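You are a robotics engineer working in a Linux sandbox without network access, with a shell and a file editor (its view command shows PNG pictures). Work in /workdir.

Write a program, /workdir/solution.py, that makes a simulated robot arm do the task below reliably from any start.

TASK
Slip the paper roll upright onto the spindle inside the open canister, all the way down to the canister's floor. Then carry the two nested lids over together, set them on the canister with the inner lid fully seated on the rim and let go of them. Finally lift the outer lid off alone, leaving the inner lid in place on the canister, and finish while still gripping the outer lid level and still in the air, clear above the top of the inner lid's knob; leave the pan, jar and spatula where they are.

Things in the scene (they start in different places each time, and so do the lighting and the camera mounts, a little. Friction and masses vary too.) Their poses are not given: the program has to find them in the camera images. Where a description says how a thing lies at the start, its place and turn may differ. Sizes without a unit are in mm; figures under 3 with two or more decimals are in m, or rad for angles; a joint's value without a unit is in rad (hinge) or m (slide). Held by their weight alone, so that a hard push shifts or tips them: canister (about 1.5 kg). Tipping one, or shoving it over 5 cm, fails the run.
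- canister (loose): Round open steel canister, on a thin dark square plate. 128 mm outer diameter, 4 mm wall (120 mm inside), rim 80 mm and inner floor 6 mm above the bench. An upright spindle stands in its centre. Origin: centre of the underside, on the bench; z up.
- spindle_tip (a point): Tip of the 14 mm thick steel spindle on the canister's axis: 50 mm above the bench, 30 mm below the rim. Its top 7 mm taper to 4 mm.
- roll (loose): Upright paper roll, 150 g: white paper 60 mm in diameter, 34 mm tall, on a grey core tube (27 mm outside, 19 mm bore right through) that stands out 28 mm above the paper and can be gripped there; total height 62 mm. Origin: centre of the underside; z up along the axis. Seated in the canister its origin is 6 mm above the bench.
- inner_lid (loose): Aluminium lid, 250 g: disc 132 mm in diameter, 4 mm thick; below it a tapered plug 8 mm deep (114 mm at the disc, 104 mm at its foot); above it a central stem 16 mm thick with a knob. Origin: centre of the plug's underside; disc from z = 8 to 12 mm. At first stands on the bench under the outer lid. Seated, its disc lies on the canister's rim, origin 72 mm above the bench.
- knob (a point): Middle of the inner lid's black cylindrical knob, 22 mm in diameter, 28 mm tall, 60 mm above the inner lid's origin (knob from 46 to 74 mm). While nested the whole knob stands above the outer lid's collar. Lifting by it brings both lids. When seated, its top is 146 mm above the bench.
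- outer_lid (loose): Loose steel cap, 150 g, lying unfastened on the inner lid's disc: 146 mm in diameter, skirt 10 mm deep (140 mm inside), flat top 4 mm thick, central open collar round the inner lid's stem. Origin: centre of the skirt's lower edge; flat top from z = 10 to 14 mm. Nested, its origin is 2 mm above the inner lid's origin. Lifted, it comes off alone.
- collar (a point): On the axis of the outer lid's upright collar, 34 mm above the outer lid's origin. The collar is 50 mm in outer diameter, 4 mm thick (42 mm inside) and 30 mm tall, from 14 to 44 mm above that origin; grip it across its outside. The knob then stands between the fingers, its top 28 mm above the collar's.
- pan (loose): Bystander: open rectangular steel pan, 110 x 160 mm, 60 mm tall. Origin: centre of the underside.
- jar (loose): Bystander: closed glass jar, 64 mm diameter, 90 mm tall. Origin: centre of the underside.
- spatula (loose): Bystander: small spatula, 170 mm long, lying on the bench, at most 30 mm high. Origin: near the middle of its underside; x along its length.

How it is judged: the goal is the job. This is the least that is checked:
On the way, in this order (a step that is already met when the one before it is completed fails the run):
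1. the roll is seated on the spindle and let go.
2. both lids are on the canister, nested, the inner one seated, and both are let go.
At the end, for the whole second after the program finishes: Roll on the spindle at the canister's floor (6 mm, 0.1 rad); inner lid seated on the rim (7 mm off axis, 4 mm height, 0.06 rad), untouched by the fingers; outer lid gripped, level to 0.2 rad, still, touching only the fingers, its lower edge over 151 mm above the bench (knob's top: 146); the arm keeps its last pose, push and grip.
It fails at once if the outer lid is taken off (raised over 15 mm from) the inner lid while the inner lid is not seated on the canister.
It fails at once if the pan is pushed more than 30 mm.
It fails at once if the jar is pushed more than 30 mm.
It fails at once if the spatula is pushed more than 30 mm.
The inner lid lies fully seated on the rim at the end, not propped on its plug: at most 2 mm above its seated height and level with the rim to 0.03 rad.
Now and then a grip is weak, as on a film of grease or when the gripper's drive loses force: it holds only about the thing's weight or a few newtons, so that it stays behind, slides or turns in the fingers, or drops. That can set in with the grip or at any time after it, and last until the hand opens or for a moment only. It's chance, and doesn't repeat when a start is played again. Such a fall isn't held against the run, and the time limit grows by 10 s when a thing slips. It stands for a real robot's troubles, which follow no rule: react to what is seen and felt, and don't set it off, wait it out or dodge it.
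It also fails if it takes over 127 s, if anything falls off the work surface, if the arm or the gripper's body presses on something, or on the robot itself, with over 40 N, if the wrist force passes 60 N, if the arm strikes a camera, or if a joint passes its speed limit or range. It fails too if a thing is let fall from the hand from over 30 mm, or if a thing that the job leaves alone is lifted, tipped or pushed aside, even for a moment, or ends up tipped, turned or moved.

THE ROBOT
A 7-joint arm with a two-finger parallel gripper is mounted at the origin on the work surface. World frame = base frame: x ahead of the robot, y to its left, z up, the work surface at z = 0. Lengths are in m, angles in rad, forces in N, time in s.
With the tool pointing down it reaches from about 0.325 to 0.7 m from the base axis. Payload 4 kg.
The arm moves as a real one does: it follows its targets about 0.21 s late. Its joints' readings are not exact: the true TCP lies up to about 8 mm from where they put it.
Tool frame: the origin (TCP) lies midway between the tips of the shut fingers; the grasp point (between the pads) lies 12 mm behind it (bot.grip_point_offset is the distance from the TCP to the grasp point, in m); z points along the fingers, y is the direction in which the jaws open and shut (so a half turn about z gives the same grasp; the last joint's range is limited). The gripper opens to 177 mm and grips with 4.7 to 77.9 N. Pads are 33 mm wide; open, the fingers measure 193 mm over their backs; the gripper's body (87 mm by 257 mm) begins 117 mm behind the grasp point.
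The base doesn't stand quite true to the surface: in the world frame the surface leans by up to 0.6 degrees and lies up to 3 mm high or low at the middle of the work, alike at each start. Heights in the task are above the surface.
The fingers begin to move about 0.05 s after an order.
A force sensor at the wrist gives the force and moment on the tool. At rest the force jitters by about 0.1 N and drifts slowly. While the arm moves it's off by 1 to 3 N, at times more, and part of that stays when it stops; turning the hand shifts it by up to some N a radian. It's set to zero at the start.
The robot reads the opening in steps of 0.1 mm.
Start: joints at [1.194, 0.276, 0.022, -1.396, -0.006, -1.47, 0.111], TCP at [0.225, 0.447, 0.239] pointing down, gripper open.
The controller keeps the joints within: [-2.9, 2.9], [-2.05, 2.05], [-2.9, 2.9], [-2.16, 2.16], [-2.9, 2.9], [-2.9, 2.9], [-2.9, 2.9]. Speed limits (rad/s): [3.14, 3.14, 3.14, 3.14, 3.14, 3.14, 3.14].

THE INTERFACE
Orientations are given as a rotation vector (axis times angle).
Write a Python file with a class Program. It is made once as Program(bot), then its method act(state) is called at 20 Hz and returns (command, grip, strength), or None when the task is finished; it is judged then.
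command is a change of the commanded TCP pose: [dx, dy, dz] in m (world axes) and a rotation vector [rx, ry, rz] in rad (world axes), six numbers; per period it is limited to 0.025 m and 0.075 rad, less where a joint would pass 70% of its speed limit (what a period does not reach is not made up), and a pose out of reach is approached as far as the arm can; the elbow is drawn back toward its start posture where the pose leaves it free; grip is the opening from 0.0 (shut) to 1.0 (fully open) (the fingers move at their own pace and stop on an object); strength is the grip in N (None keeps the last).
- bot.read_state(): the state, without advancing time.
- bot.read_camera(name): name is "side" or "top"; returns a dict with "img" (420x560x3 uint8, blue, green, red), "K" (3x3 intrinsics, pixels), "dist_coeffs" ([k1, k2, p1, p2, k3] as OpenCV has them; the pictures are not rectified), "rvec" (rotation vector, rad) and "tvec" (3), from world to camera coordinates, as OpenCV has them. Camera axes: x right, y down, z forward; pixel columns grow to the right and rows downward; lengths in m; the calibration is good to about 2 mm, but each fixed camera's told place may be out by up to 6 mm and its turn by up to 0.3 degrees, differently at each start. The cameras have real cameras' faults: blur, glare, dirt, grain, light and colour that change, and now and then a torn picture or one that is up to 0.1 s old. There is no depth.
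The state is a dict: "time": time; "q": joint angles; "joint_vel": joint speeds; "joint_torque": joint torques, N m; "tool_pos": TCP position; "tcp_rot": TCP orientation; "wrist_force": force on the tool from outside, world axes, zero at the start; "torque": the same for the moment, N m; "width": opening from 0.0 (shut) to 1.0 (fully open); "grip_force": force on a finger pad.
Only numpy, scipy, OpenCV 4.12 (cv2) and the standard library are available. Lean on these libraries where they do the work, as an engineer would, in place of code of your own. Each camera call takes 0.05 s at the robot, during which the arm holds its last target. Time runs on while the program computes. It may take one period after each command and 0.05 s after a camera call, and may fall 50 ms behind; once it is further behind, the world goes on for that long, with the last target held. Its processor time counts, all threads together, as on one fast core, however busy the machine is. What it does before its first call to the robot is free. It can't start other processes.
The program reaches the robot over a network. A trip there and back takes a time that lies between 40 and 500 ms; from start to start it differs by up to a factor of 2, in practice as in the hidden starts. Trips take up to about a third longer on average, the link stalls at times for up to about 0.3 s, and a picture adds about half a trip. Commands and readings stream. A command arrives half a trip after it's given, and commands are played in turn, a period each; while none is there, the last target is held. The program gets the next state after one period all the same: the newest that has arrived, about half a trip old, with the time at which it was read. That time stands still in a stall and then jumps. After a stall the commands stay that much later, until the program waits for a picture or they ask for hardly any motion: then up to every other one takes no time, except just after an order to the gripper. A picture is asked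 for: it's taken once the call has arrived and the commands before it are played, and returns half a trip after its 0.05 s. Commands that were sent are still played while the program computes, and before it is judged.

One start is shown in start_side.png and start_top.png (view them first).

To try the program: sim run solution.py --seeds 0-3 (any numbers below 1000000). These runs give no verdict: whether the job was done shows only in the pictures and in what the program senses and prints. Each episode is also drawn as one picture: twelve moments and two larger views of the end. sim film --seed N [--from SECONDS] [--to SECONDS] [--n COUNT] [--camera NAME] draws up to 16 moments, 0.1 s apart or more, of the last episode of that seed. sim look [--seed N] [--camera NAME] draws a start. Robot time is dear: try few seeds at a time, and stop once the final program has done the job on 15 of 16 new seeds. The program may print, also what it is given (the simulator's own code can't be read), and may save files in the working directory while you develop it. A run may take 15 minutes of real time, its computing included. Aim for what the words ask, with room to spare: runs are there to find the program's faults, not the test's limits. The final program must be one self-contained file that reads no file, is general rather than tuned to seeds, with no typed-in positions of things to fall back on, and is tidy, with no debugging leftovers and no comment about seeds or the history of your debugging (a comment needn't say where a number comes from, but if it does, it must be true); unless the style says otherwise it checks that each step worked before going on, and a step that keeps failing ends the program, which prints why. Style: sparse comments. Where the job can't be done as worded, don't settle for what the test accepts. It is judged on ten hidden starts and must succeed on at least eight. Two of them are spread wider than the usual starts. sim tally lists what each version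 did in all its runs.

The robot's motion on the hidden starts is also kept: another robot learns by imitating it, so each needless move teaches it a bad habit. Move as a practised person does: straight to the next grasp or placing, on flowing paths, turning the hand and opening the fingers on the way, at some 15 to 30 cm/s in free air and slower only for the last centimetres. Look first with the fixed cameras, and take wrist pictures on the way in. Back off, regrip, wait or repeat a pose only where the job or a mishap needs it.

View /workdir/start_side.png

View /workdir/start_top.png

```bash
cd /workdir; ls -la; sim --help; sim run --help; sim look --help; sim film --help; nproc; python3 -c "import cv2,scipy,numpy;print(cv2.__version__,scipy.__version__,numpy.__version__)"; pip list 2>/dev/null
```

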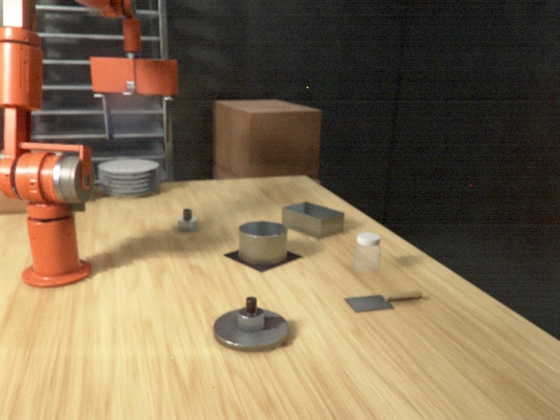

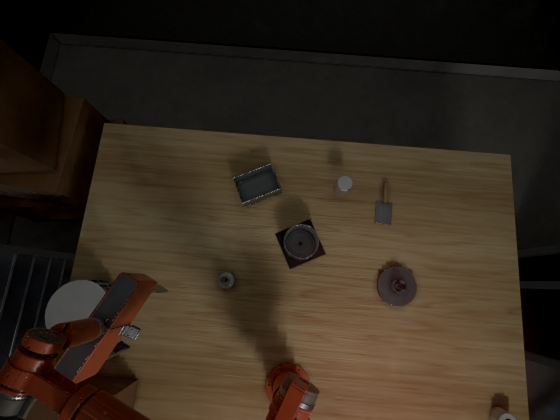

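```text
total 588
drwxr-xr-x  3 agent agent   4096 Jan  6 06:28 .
drwxr-xr-x 23 root  root    4096 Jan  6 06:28 ..
drwxr-xr-x  2 agent agent   4096 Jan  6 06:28 pics
-rw-r--r--  1 agent agent 363584 Jan  1  1970 start_side.png
-rw-r--r--  1 agent agent 224157 Jan  1  1970 start_top.png
usage: sim [-h] {run,look,film,tally} ...

positional arguments:
  {run,look,film,tally}

options:
  -h, --help            show this help message and exit
usage: sim run [-h] [--seeds SEEDS] [--film] program

positional arguments:
  program

options:
  -h, --help     show this help message and exit
  --seeds SEEDS
  --film
usage: sim look [-h] [--seed SEED] [--camera CAMERA]

options:
  -h, --help       show this help message and exit
  --seed SEED
  --camera CAMERA
usage: sim film [-h] [--seed SEED] [--from START] [--to STOP] [--n N]
                [--camera CAMERA]

options:
  -h, --help       show this help message and exit
  --seed SEED
  --from START
  --to STOP
  --n N
  --camera CAMERA
4
4.12.0 1.16.1 2.3.5
```

```bash
cd /workdir; mkdir -p data; cat > probe.py <<'E'
import numpy as np, pickle, time, os
class Program:
    def __init__(s,bot):
        s.bot=bot; s.n=0
    def act(s,st):
        print(st, s.bot.grip_point_offset, [a for a in dir(s.bot) if not a.startswith('_')])
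        out=[]
        for i in range(3):
            for n in ('top','side'):
                c=s.bot.read_camera(n); out.append((n,c,s.bot.read_state()))
                print(n,s.bot.read_state()['time'])
        for n,c,_ in out[:2]: print({k:v for k,v in c.items() if k!='img'})
        k=len(os.listdir('/workdir/data'))
        pickle.dump(out,open('/workdir/data/p%03d.pkl'%k,'wb'))
        return None
E
time sim run probe.py --seeds 0-1; ls data pics; sim look --seed 2; sim tally
```

```text
seed 0: ran (3.87 s)
  peaks (forces smoothed over 0.04 s; joint_speed as a share of its limit): {'wrist_N': 0.07, 'joint_speed': 0.0}
  printed:
    {'time': 0.0, 'q': array([ 1.19572848,  0.27983092,  0.02615541, -1.39633387, -0.00399209,
           -1.46788682,  0.11150606]), 'joint_vel': array([-0.00258591, -0.00053323, -0.00184446,  0.00066846,  0.00016509,
            0.00192962,  0.00016811]), 'joint_torque': array([-1.88647567e-01, -2.16210630e+01, -8.28518266e-01,  1.53850952e+01,
           -1.03686795e+00, -3.02143825e-03,  3.17789853e-02]), 'tool_pos': array([0.22179669, 0.44900026, 0.23618112]), 'tcp_rot': array([-2.66928416, -1.65457332,  0.00607805]), 'wrist_force': array([0., 0., 0.]), 'torque': array([-0.00135708, -0.00087781, -0.00204127]), 'grip_force': 0.0, 'width': 0.9999098083427284} 0.0115 ['MotionError', 'grip_point_offset', 'read_camera', 'read_state']
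    top 0.2667
    side 0.7
    top 1.175
    side 1.575
    top 2.0417
    side 2.4333
    {'K': array([[306.52416667,   0.        , 284.52833333],
           [  0.        , 306.52416667, 218.31416667],
           [  0.        ,   0.        ,   1.        ]]), 'dist_coeffs': array([0., 0., 0., 0., 0.]), 'rvec': array([ 2.12684062, -2.10543237,  0.19570403]), 'tvec': array([0.02963391, 0.56992266, 1.10850668])}
    {'K': array([[517.88333333,   0.        , 274.71666667],
           [  0.        , 517.88333333, 230.15      ],
           [  0.        ,   0.        ,   1.        ]]), 'dist_coeffs': array([0.0107, 0.    , 0.    , 0.    , 0.    ]), 'rvec': array([ 1.86969422, -0.34406499,  0.2209412 ]), 'tvec': array([-0.52353408,  0.13980048,  1.22346427])}
seed 1: ran (3.96 s, 0.2 s of it while the program computed)
  peaks (forces smoothed over 0.04 s; joint_speed as a share of its limit): {'wrist_N': 0.07, 'joint_speed': 0.0}
  printed:
    {'time': 0.0, 'q': array([ 1.19573628,  0.27983807,  0.02614453, -1.39634164, -0.00398989,
           -1.46786618,  0.11149064]), 'joint_vel': array([-0.00241622, -0.00010228,  0.0003695 ,  0.00167235,  0.00031075,
            0.00104878,  0.00050056]), 'joint_torque': array([-1.85395776e-01, -2.15968666e+01, -8.16886167e-01,  1.54138983e+01,
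           -1.01531409e+00,  6.27168011e-03,  3.14001345e-02]), 'tool_pos': array([0.22179841, 0.44900376, 0.23617485]), 'tcp_rot': array([-2.66927122, -1.65458845,  0.00607045]), 'wrist_force': array([0., 0., 0.]), 'torque': array([ 0.00201434, -0.00460872,  0.00136354]), 'grip_force': 0.0, 'width': 0.9999098083427284} 0.0115 ['MotionError', 'grip_point_offset', 'read_camera', 'read_state']
    top 0.4667
    side 0.875
    top 1.2417
    side 1.7
    top 2.1167
    side 2.5417
    {'K': array([[306.52416667,   0.        , 284.52833333],
           [  0.        , 306.52416667, 218.31416667],
           [  0.        ,   0.        ,   1.        ]]), 'dist_coeffs': array([0., 0., 0., 0., 0.]), 'rvec': array([ 1.97822825, -2.24870772,  0.2150303 ]), 'tvec': array([0.09998956, 0.56386787, 1.08851955])}
    {'K': array([[517.88333333,   0.        , 274.71666667],
           [  0.        , 517.88333333, 230.15      ],
           [  0.        ,   0.        ,   1.        ]]), 'dist_coeffs': array([0.0107, 0.    , 0.    , 0.    , 0.    ]), 'rvec': array([ 1.86452055, -0.31321374,  0.21069321]), 'tvec': array([-0.51401135,  0.14095878,  1.22982627])}
2 run
data:
p000.pkl
p001.pkl

pics:
picture: /workdir/pics/look_1.png
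version 1, probe.py: 2 runs, on seeds 0-1; peak wrist force 0 N, highest fall 0 mm, largest shift of a thing to be left alone 0 mm
The program as it stands hasn't run.

real	0m29.621s
user	0m0.038s
sys	0m0.000s
```

View /workdir/pics/look_1.png

```bash
cd /workdir; for s in 3 4 5 6 7 8 9; do sim look --seed $s; done; ls pics; python3 -c "
import pickle,cv2,numpy as np
for f in ['p000','p001']:
  o=pickle.load(open('data/'+f+'.pkl','rb'))
  for n,c,_ in o[:2]:
    R=cv2.Rodrigues(c['rvec'])[0]; print(n,-R.T@c['tvec'],R[2])
print(cv2.imread('pics/look_1.png').shape)
"
```

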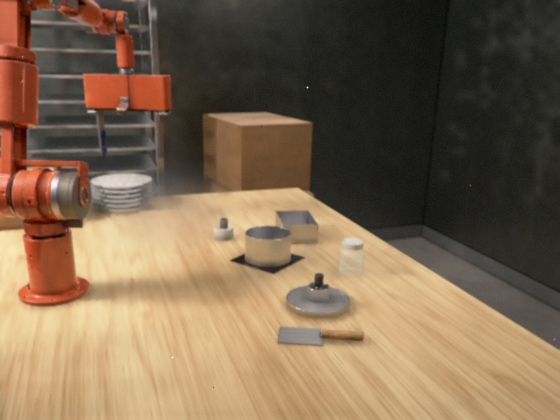

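```text
picture: /workdir/pics/look_2.png
picture: /workdir/pics/look_3.png
picture: /workdir/pics/look_4.png
picture: /workdir/pics/look_5.png
picture: /workdir/pics/look_6.png
picture: /workdir/pics/look_7.png
picture: /workdir/pics/look_8.png
look_1.png
look_2.png
look_3.png
look_4.png
look_5.png
look_6.png
look_7.png
look_8.png
top [0.34571884 0.04510848 1.17951829] [ 0.19757191 -0.01554367 -0.98016516]
side [ 0.13416013 -1.23295502  0.50830372] [ 0.29956564  0.90256501 -0.30925205]
top [0.34640137 0.02427961 1.19745298] [ 0.19177763  0.00955342 -0.9813919 ]
side [ 0.11769176 -1.23042554  0.51254128] [ 0.32000929  0.89224243 -0.31858674]
(420, 560, 3)
```

```bash
cd /workdir; for s in 2 3 4 5 6 7 8 9; do sim look --seed $s --camera top; done >/dev/null; python3 -c "
import cv2,numpy as np
a=[cv2.imread('pics/look_%d.png'%i) for i in range(1,17)]
cv2.imwrite('m1.png',np.vstack([np.hstack(a[0:3]),np.hstack(a[3:6]),np.hstack(a[6:8]+[a[0]*0])]))
cv2.imwrite('m2.png',np.vstack([np.hstack(a[8:11]),np.hstack(a[11:14]),np.hstack(a[14:16]+[a[0]*0])]))
"
```

View /workdir/m1.png

View /workdir/m2.png

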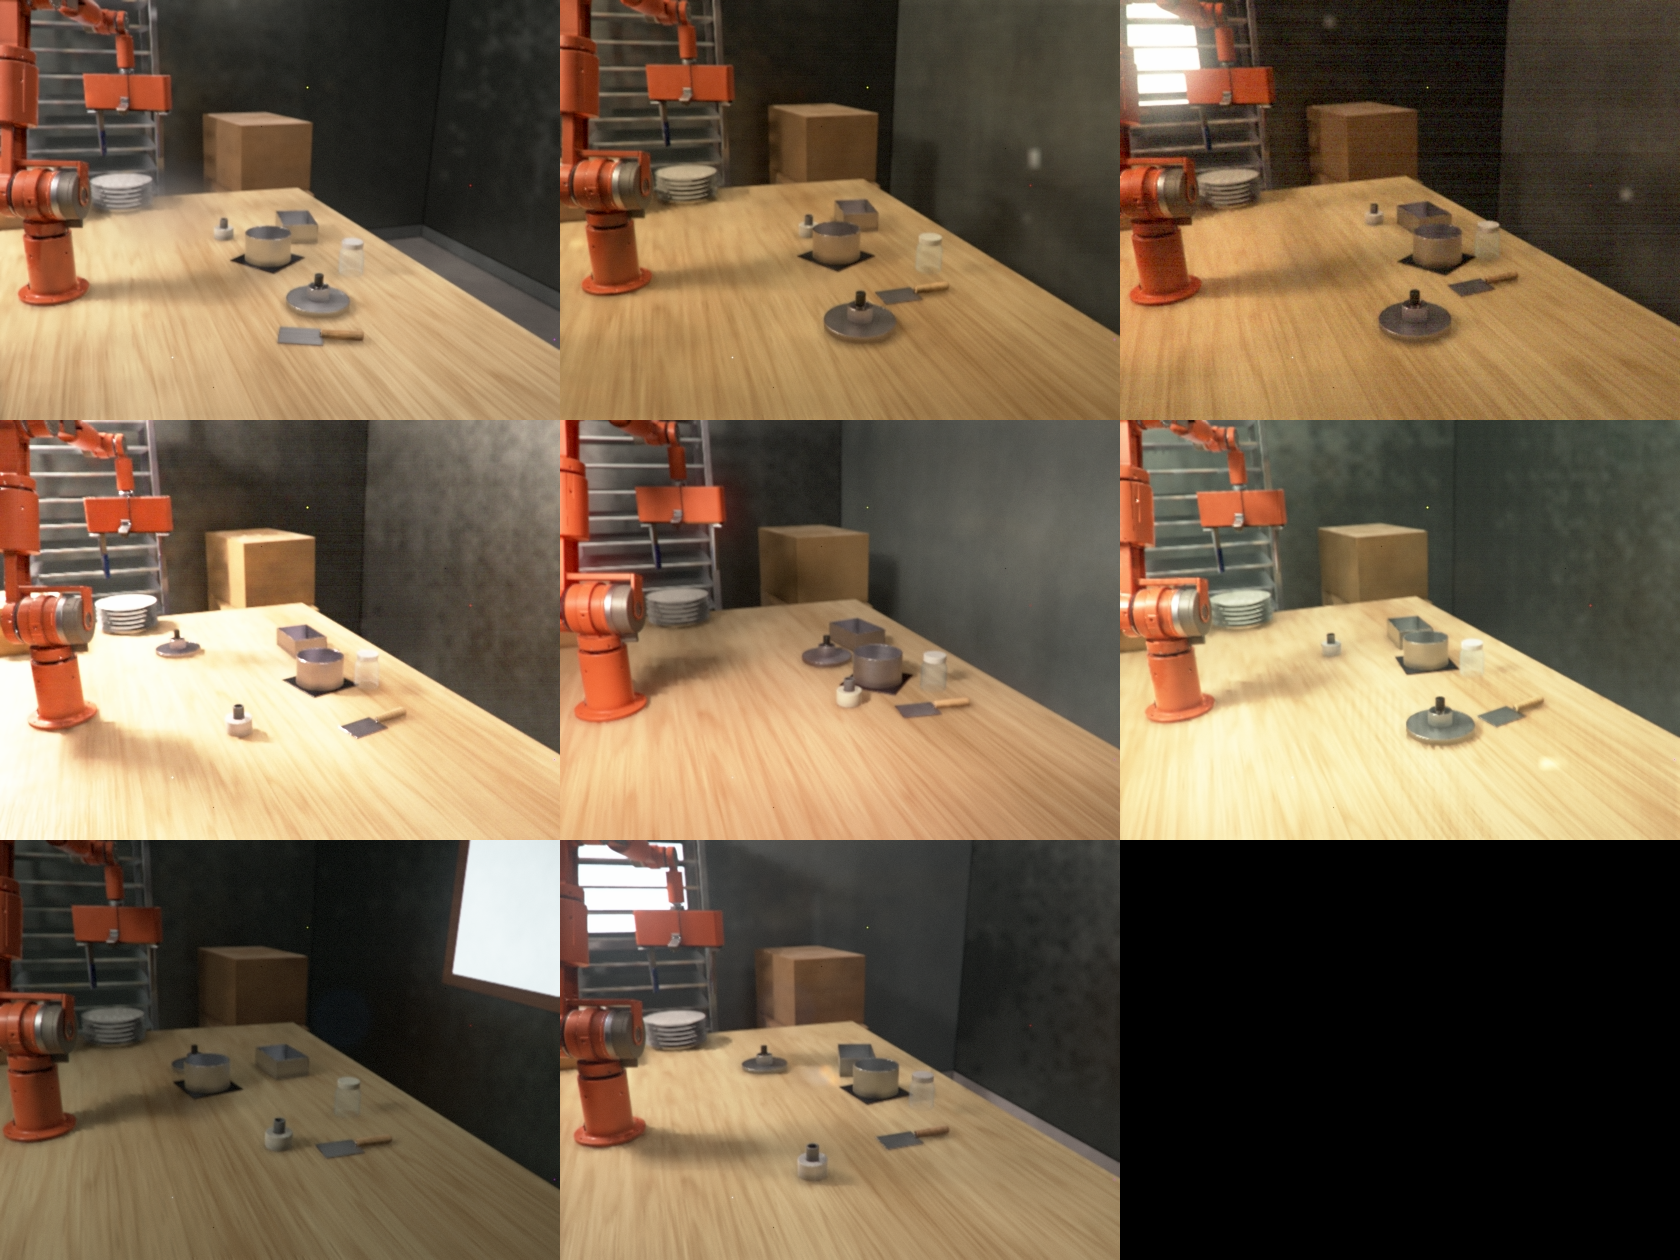

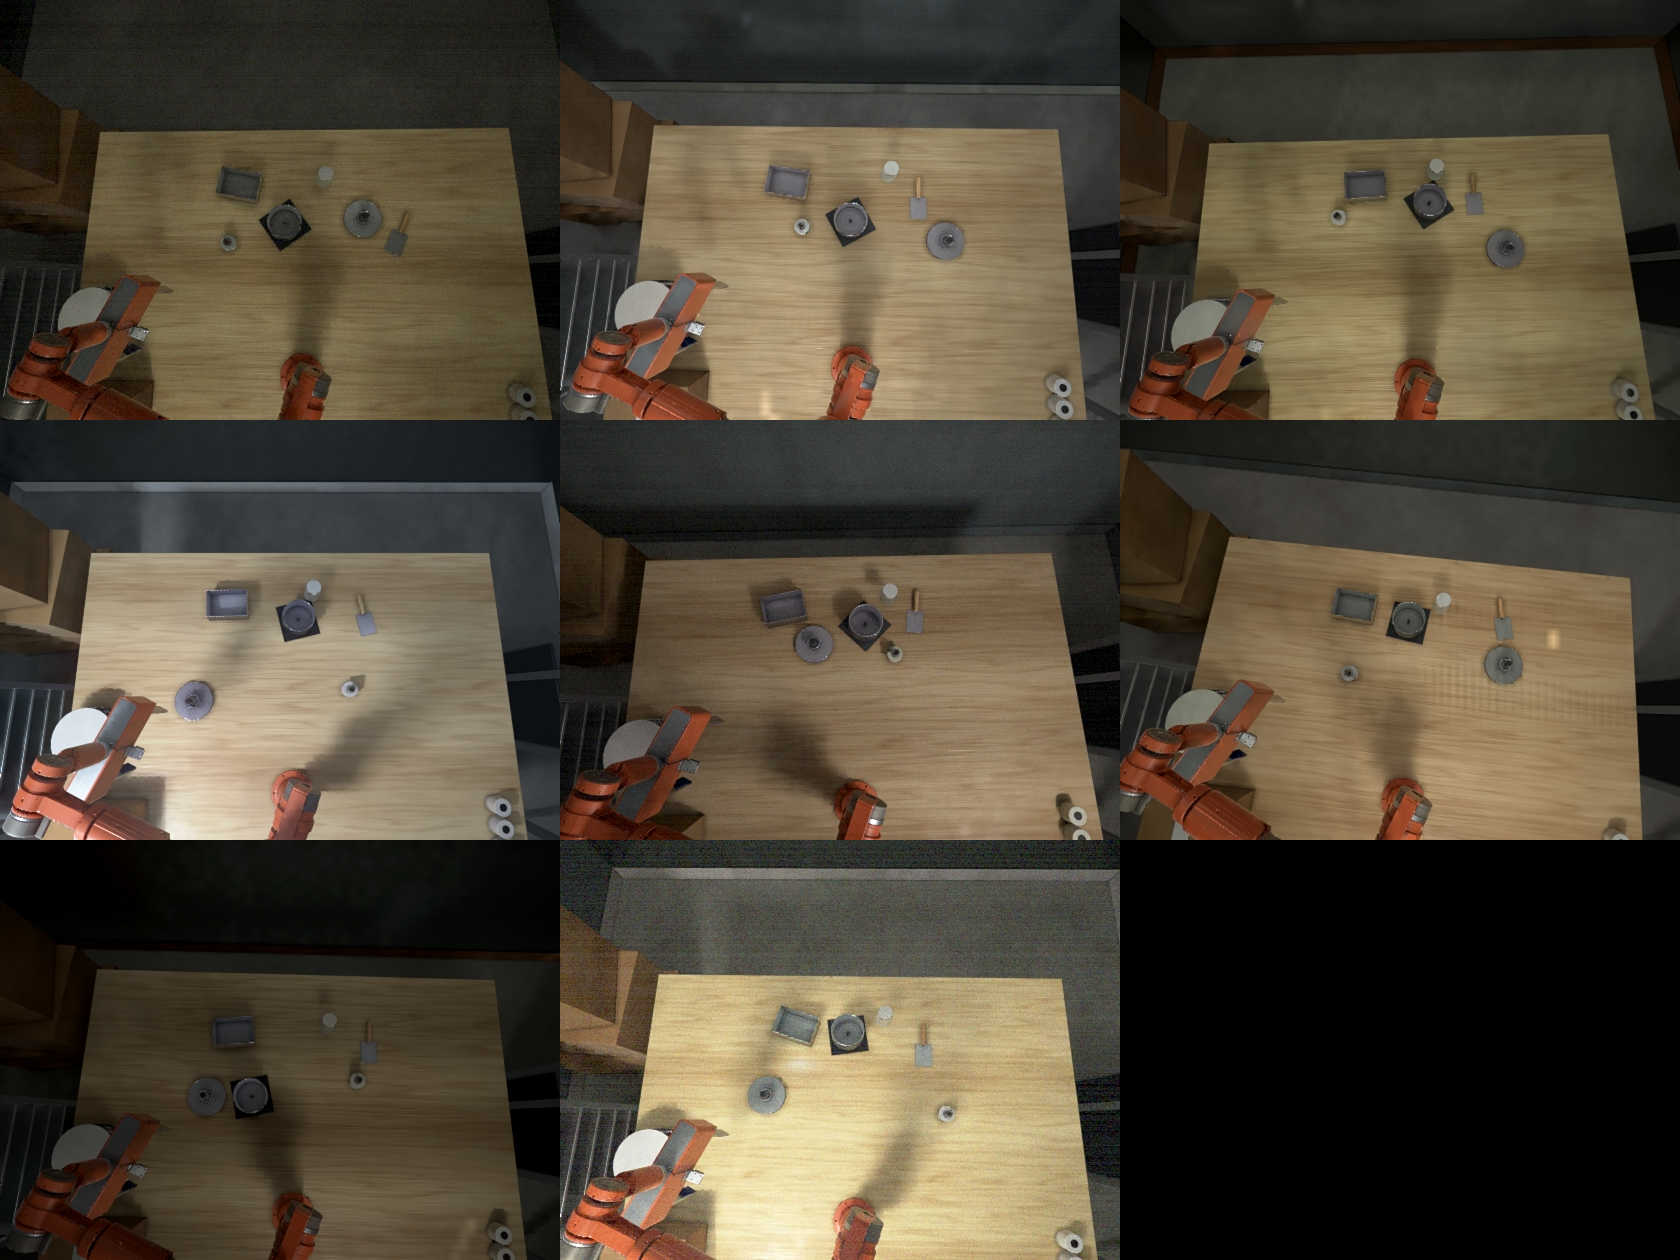

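```bash
cd /workdir; cat > probe.py <<'E'
import numpy as np, pickle, time, os
class Program:
    def __init__(s,bot):
        s.bot=bot; s.n=0
    def act(s,st):
        out=[]
        for i in range(2):
            for n in ('top','side'):
                c=s.bot.read_camera(n); out.append((n,c,s.bot.read_state()))
        k='%.5f'%c['tvec'][0]
        print(k, out[-1][2]['time'])
        pickle.dump(out,open('/workdir/data/s%s.pkl'%k,'wb'))
        return None
E
time sim run probe.py --seeds 2-21 > probe.log; python3 - <<'E'
import re,os
t=open('probe.log').read()
for s,k,tt in re.findall(r'seed (\d+):.*?printed:\s+(\S+) (\S+)',t,re.S):
    os.rename('data/s%s.pkl'%k,'data/p%03d.pkl'%int(s)); print(s,tt)
E
```

```text
2 1.45
3 1.6167
4 2.1167
5 1.825
6 2.1417
7 2.6583
8 2.2
9 1.5417
10 2.2583
11 2.1917
12 1.9583
13 2.0833
14 1.75
15 2.5
16 2.0083
17 1.5083
18 2.3
19 1.55
20 2.4667
21 1.85

real	0m47.157s
user	0m0.032s
sys	0m0.004s
```

```bash
cd /workdir; cat > lib.py <<'E'
import pickle,cv2,numpy as np
def load(s): return pickle.load(open('/workdir/data/p%03d.pkl'%s,'rb'))
def grid(ims,n):
    ims=list(ims)
    while len(ims)%n: ims.append(ims[0]*0)
    return np.vstack([np.hstack(ims[i:i+n]) for i in range(0,len(ims),n)])
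E
python3 - <<'E'
from lib import *
def nrm(a): return np.clip(a*(230/np.percentile(a,98)),0,255).astype('u1')
cv2.imwrite('m1.png',grid([cv2.resize(nrm(load(s)[0][1]['img'][140:330,160:440]),None,fx=3,fy=3,interpolation=cv2.INTER_CUBIC) for s in (0,1,5,6,8,9)],2))
cv2.imwrite('m2.png',grid([cv2.resize(nrm(load(s)[1][1]['img'][180:370,130:410]),None,fx=3,fy=3,interpolation=cv2.INTER_CUBIC) for s in (0,1,5,6,8,9)],2))
cv2.imwrite('m3.png',grid([np.vstack([nrm(load(s)[0][1]['img'][130:360,100:500]),nrm(load(s)[1][1]['img'][170:400,80:480])]) for s in range(10,22)],4))
E
```

View /workdir/m1.png

View /workdir/m2.png

View /workdir/m3.png

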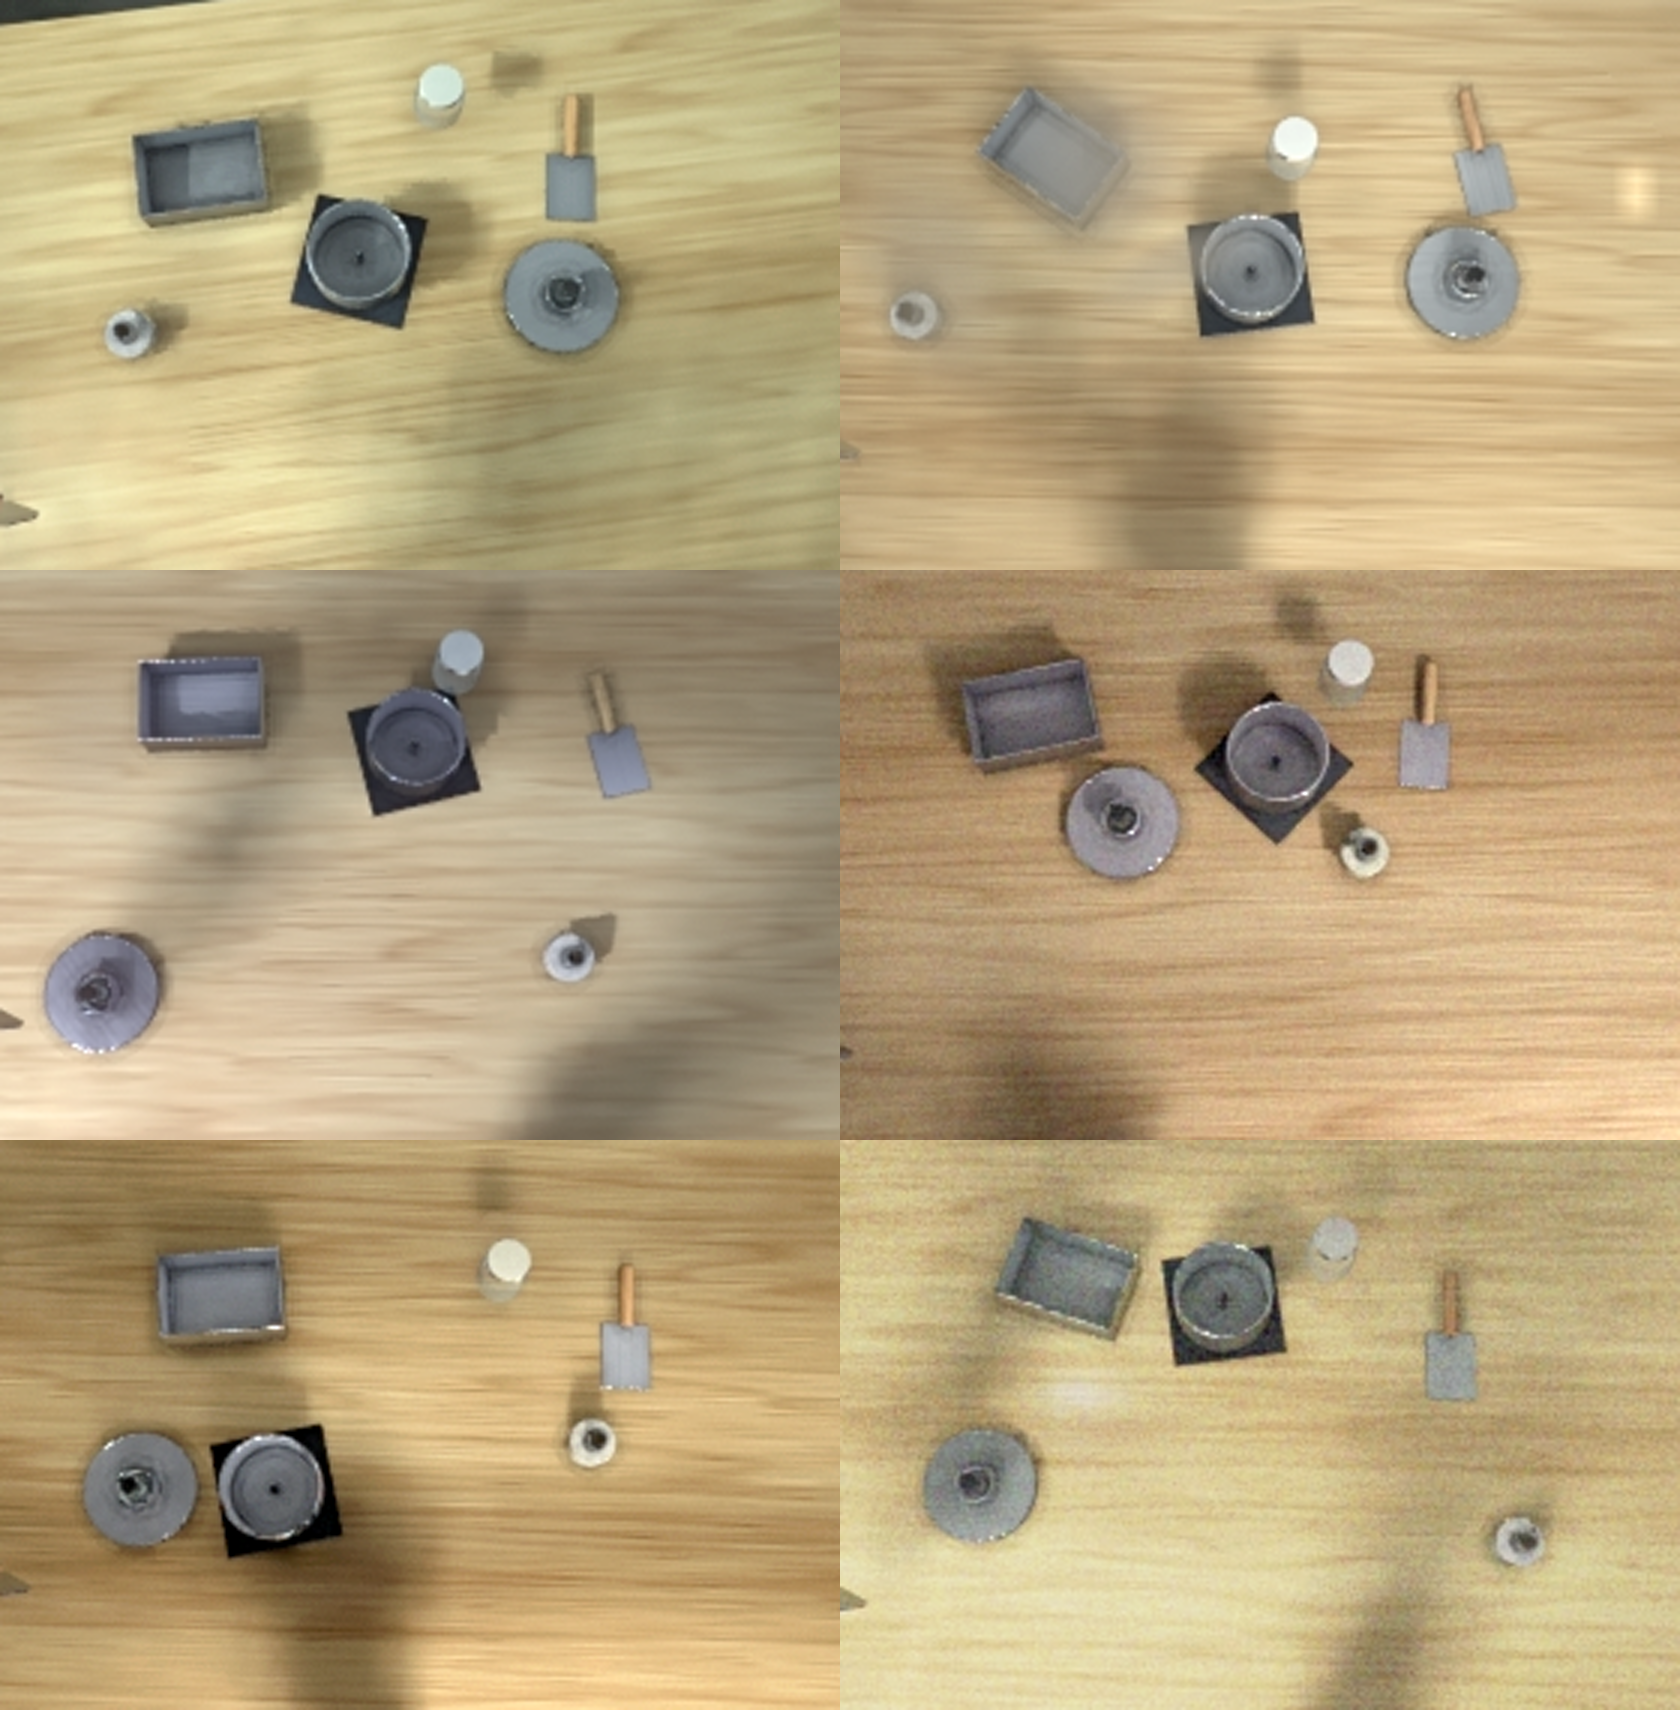

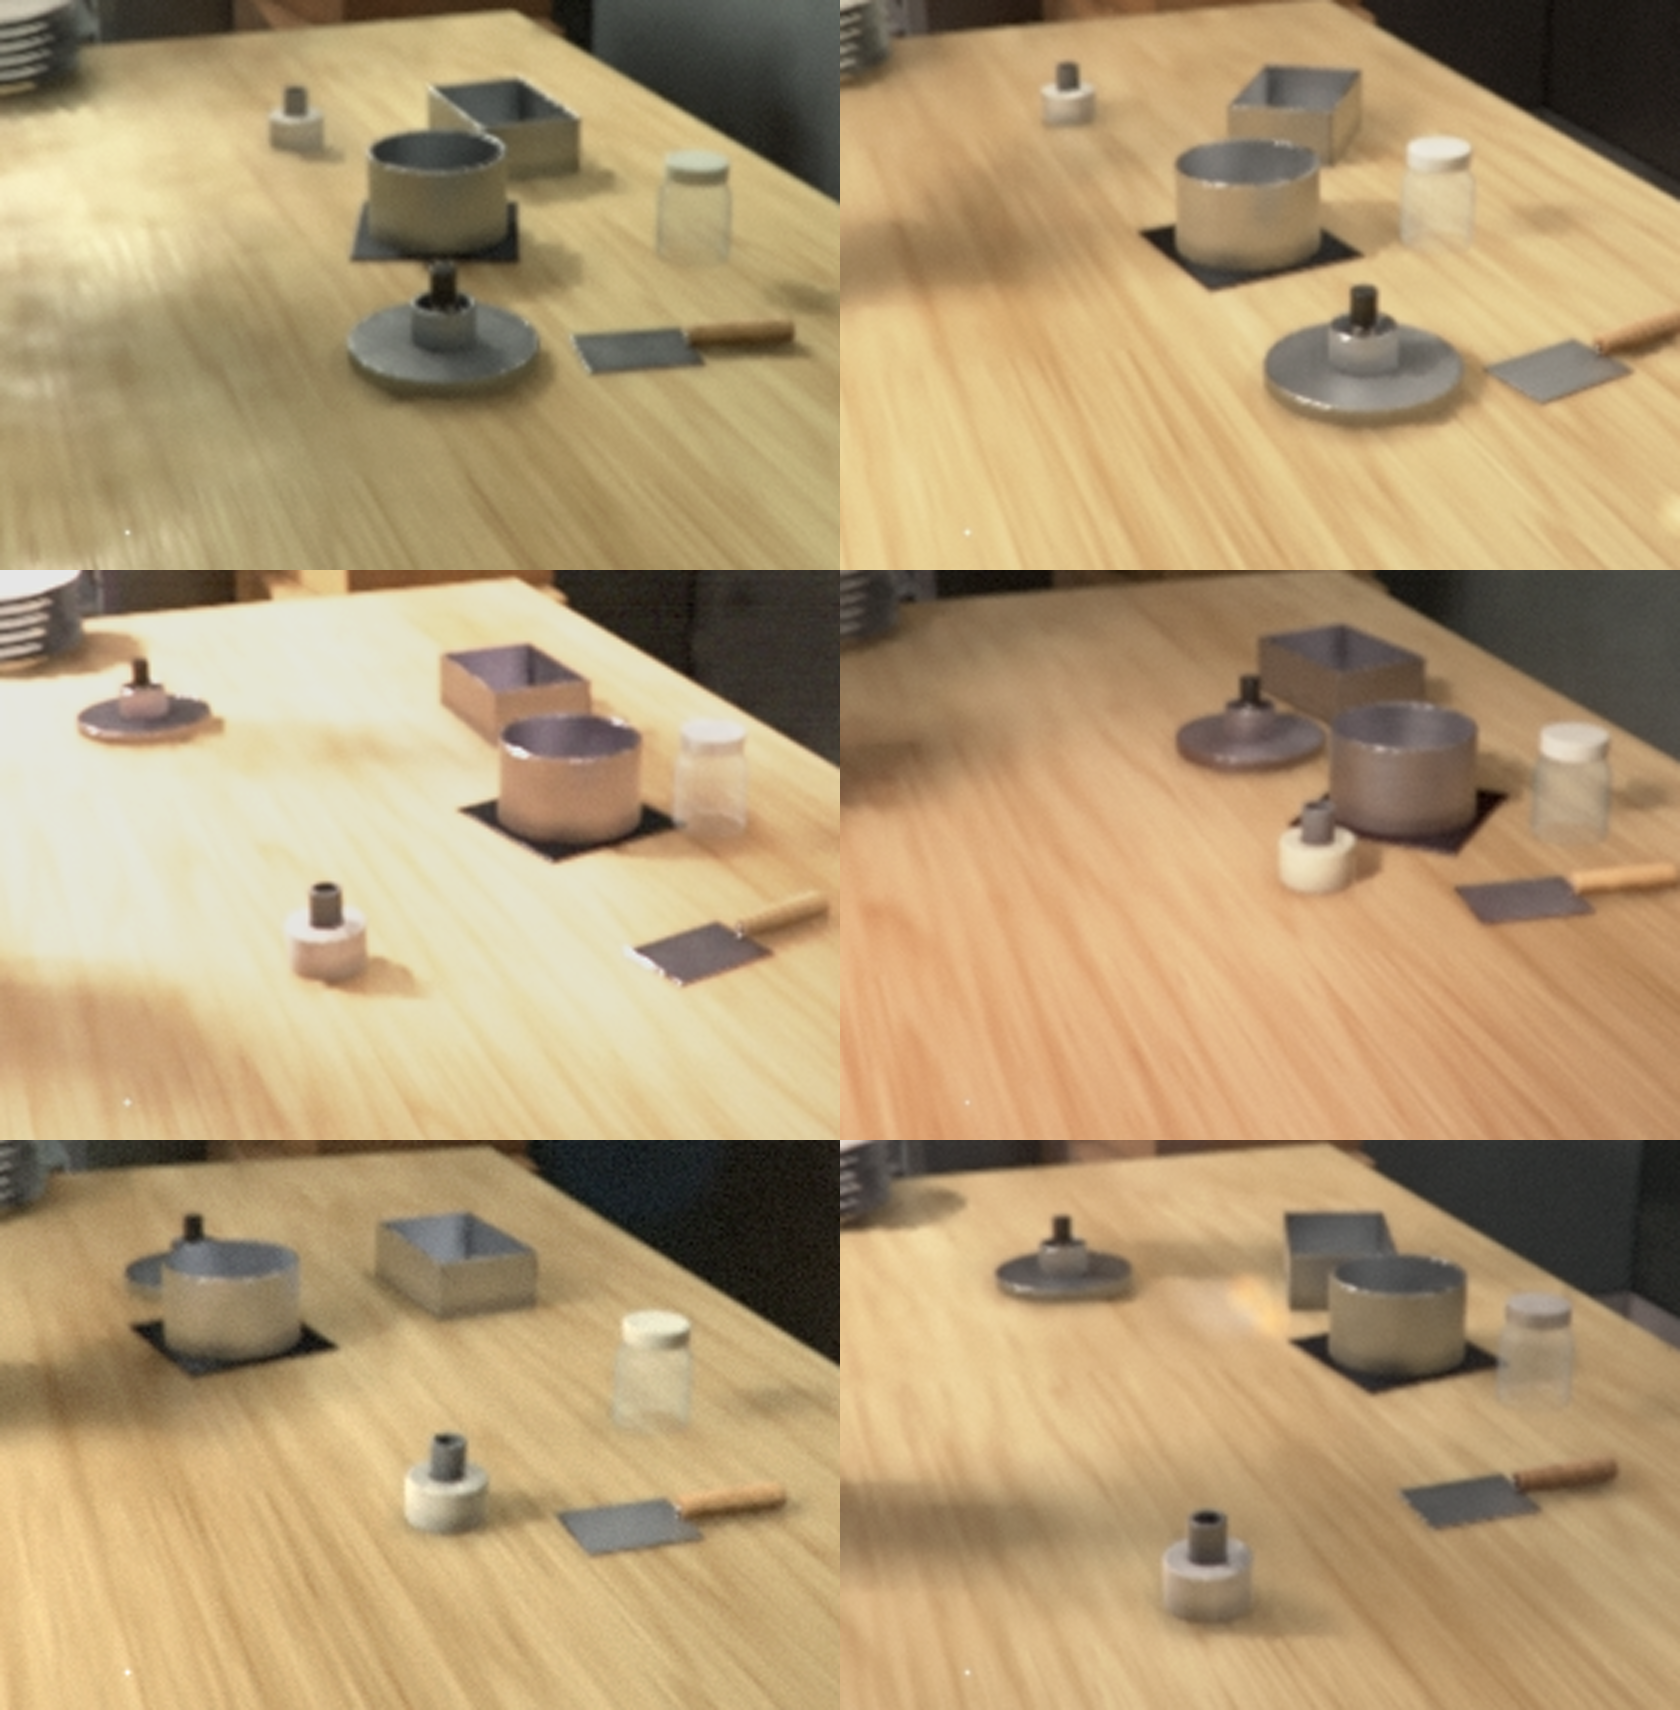

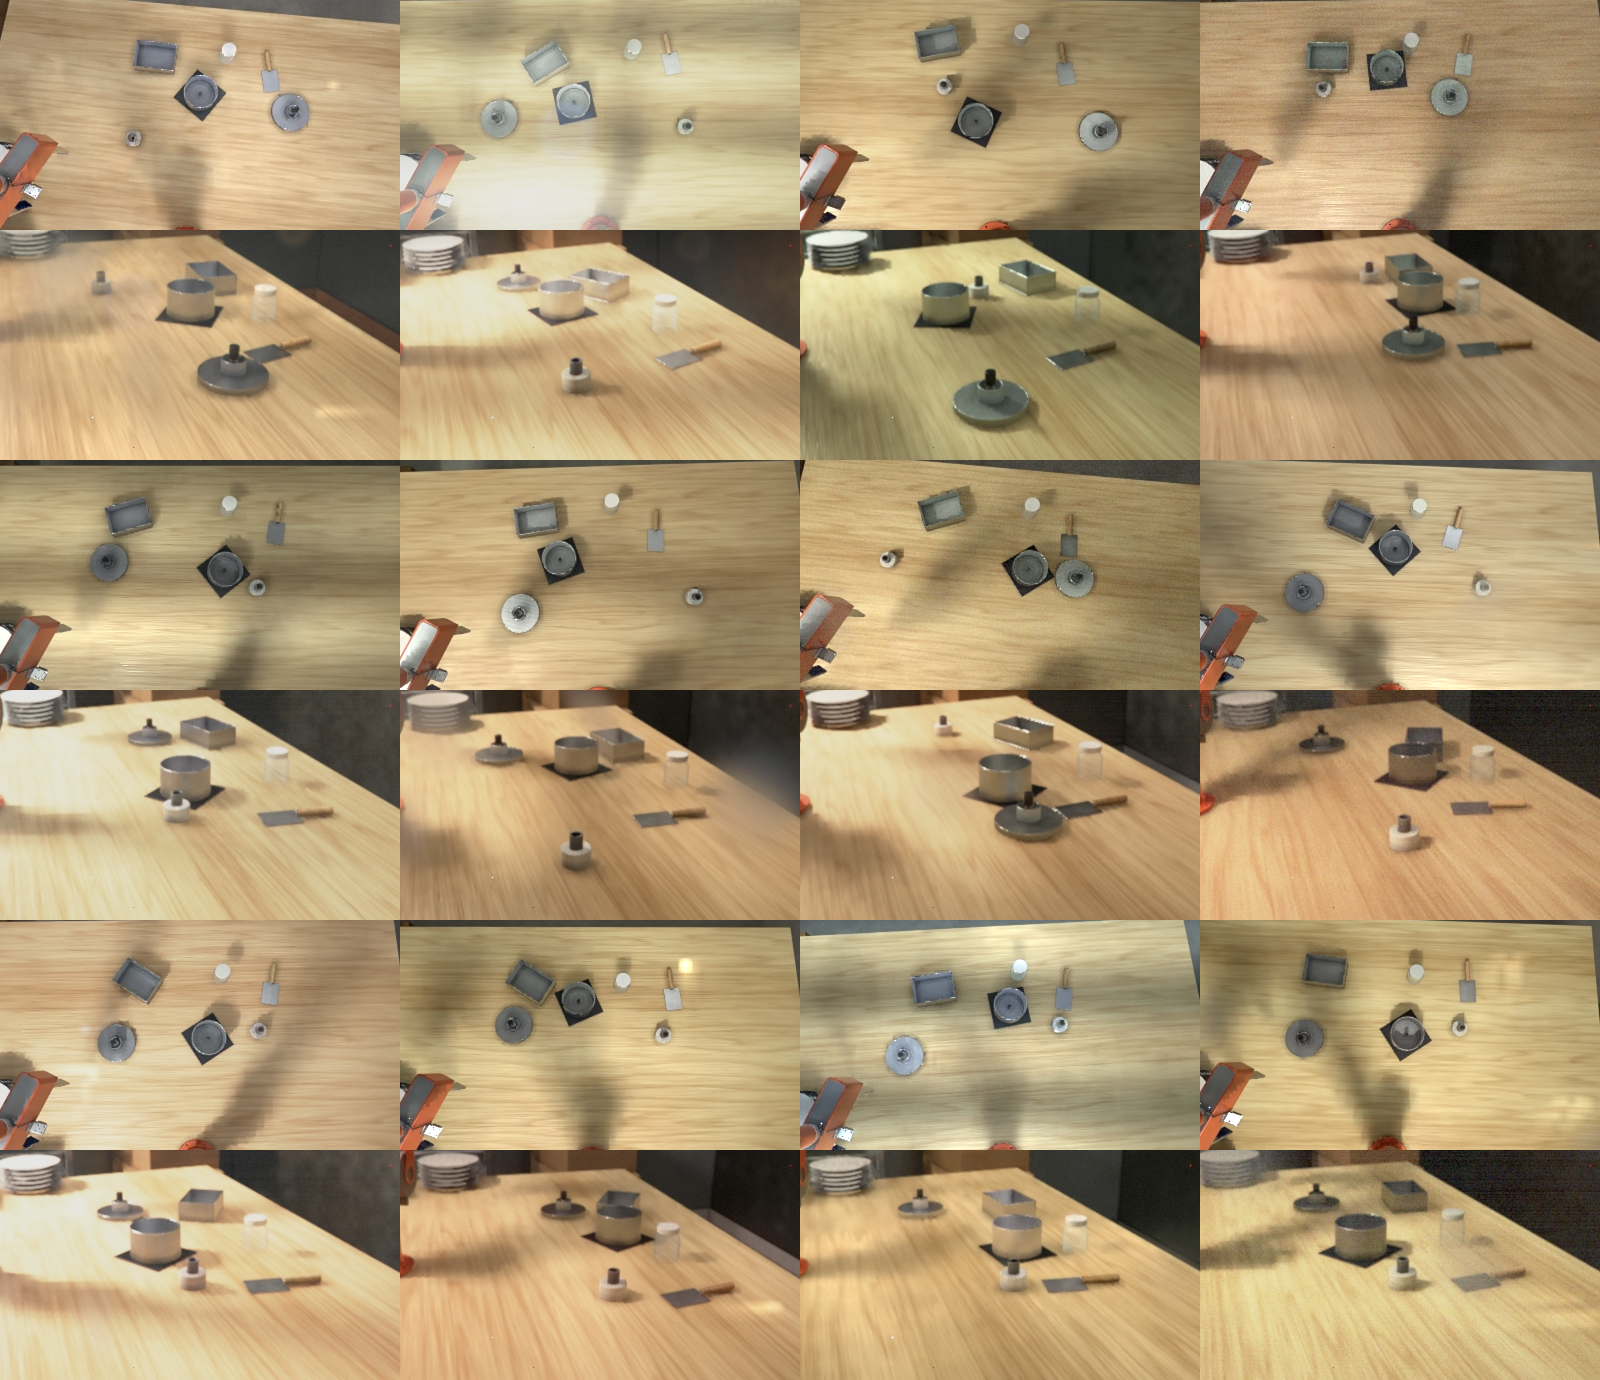

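```bash
cd /workdir; python3 - <<'E'
from lib import *
print(np.std([load(s)[0][2]['q'] for s in range(22)],0))
res=.002
xs=np.arange(.85,.1,-res); ys=np.arange(.6,-.6,-res)
X,Y=np.meshgrid(xs,ys,indexing='ij')
ims=[]
for s in (1,5,9,10,11,15,17,20):
    c=load(s)[0][1]
    uv=cv2.projectPoints(np.stack([X,Y,0*X],-1).reshape(-1,3),c['rvec'],c['tvec'],c['K'],c['dist_coeffs'])[0].reshape(*X.shape,2).astype('f4')
    im=c['img']; bg=cv2.medianBlur(im,71).astype('f4')+3
    f=np.log((cv2.GaussianBlur(im.astype('f4'),(0,0),.7)+3)/bg)
    g=f[...,0]-.5*(f[...,1]+f[...,2]); l=f[...,1:].mean(-1)
    w=lambda a: cv2.remap(a,uv,None,cv2.INTER_LINEAR)
    print(s,bg[240,280])
    ims.append(np.clip(w(g)*400+60,0,255).astype('u1')); ims.append(np.clip(w(l)*120+170,0,255).astype('u1'))
cv2.imwrite('m1.png',cv2.resize(grid(ims,4),None,fx=.8,fy=.8,interpolation=cv2.INTER_AREA))
E
```

View /workdir/m1.png

```text
[8.61188045e-06 4.38133081e-06 6.96306717e-06 1.01257505e-05
 8.11709980e-06 5.81494367e-06 6.24042734e-06]
1 [101. 122. 138.]
5 [127. 151. 166.]
9 [159. 215. 233.]
10 [109. 135. 157.]
11 [174. 204. 217.]
15 [ 80. 107. 124.]
17 [109. 143. 163.]
20 [ 97. 122. 132.]
```

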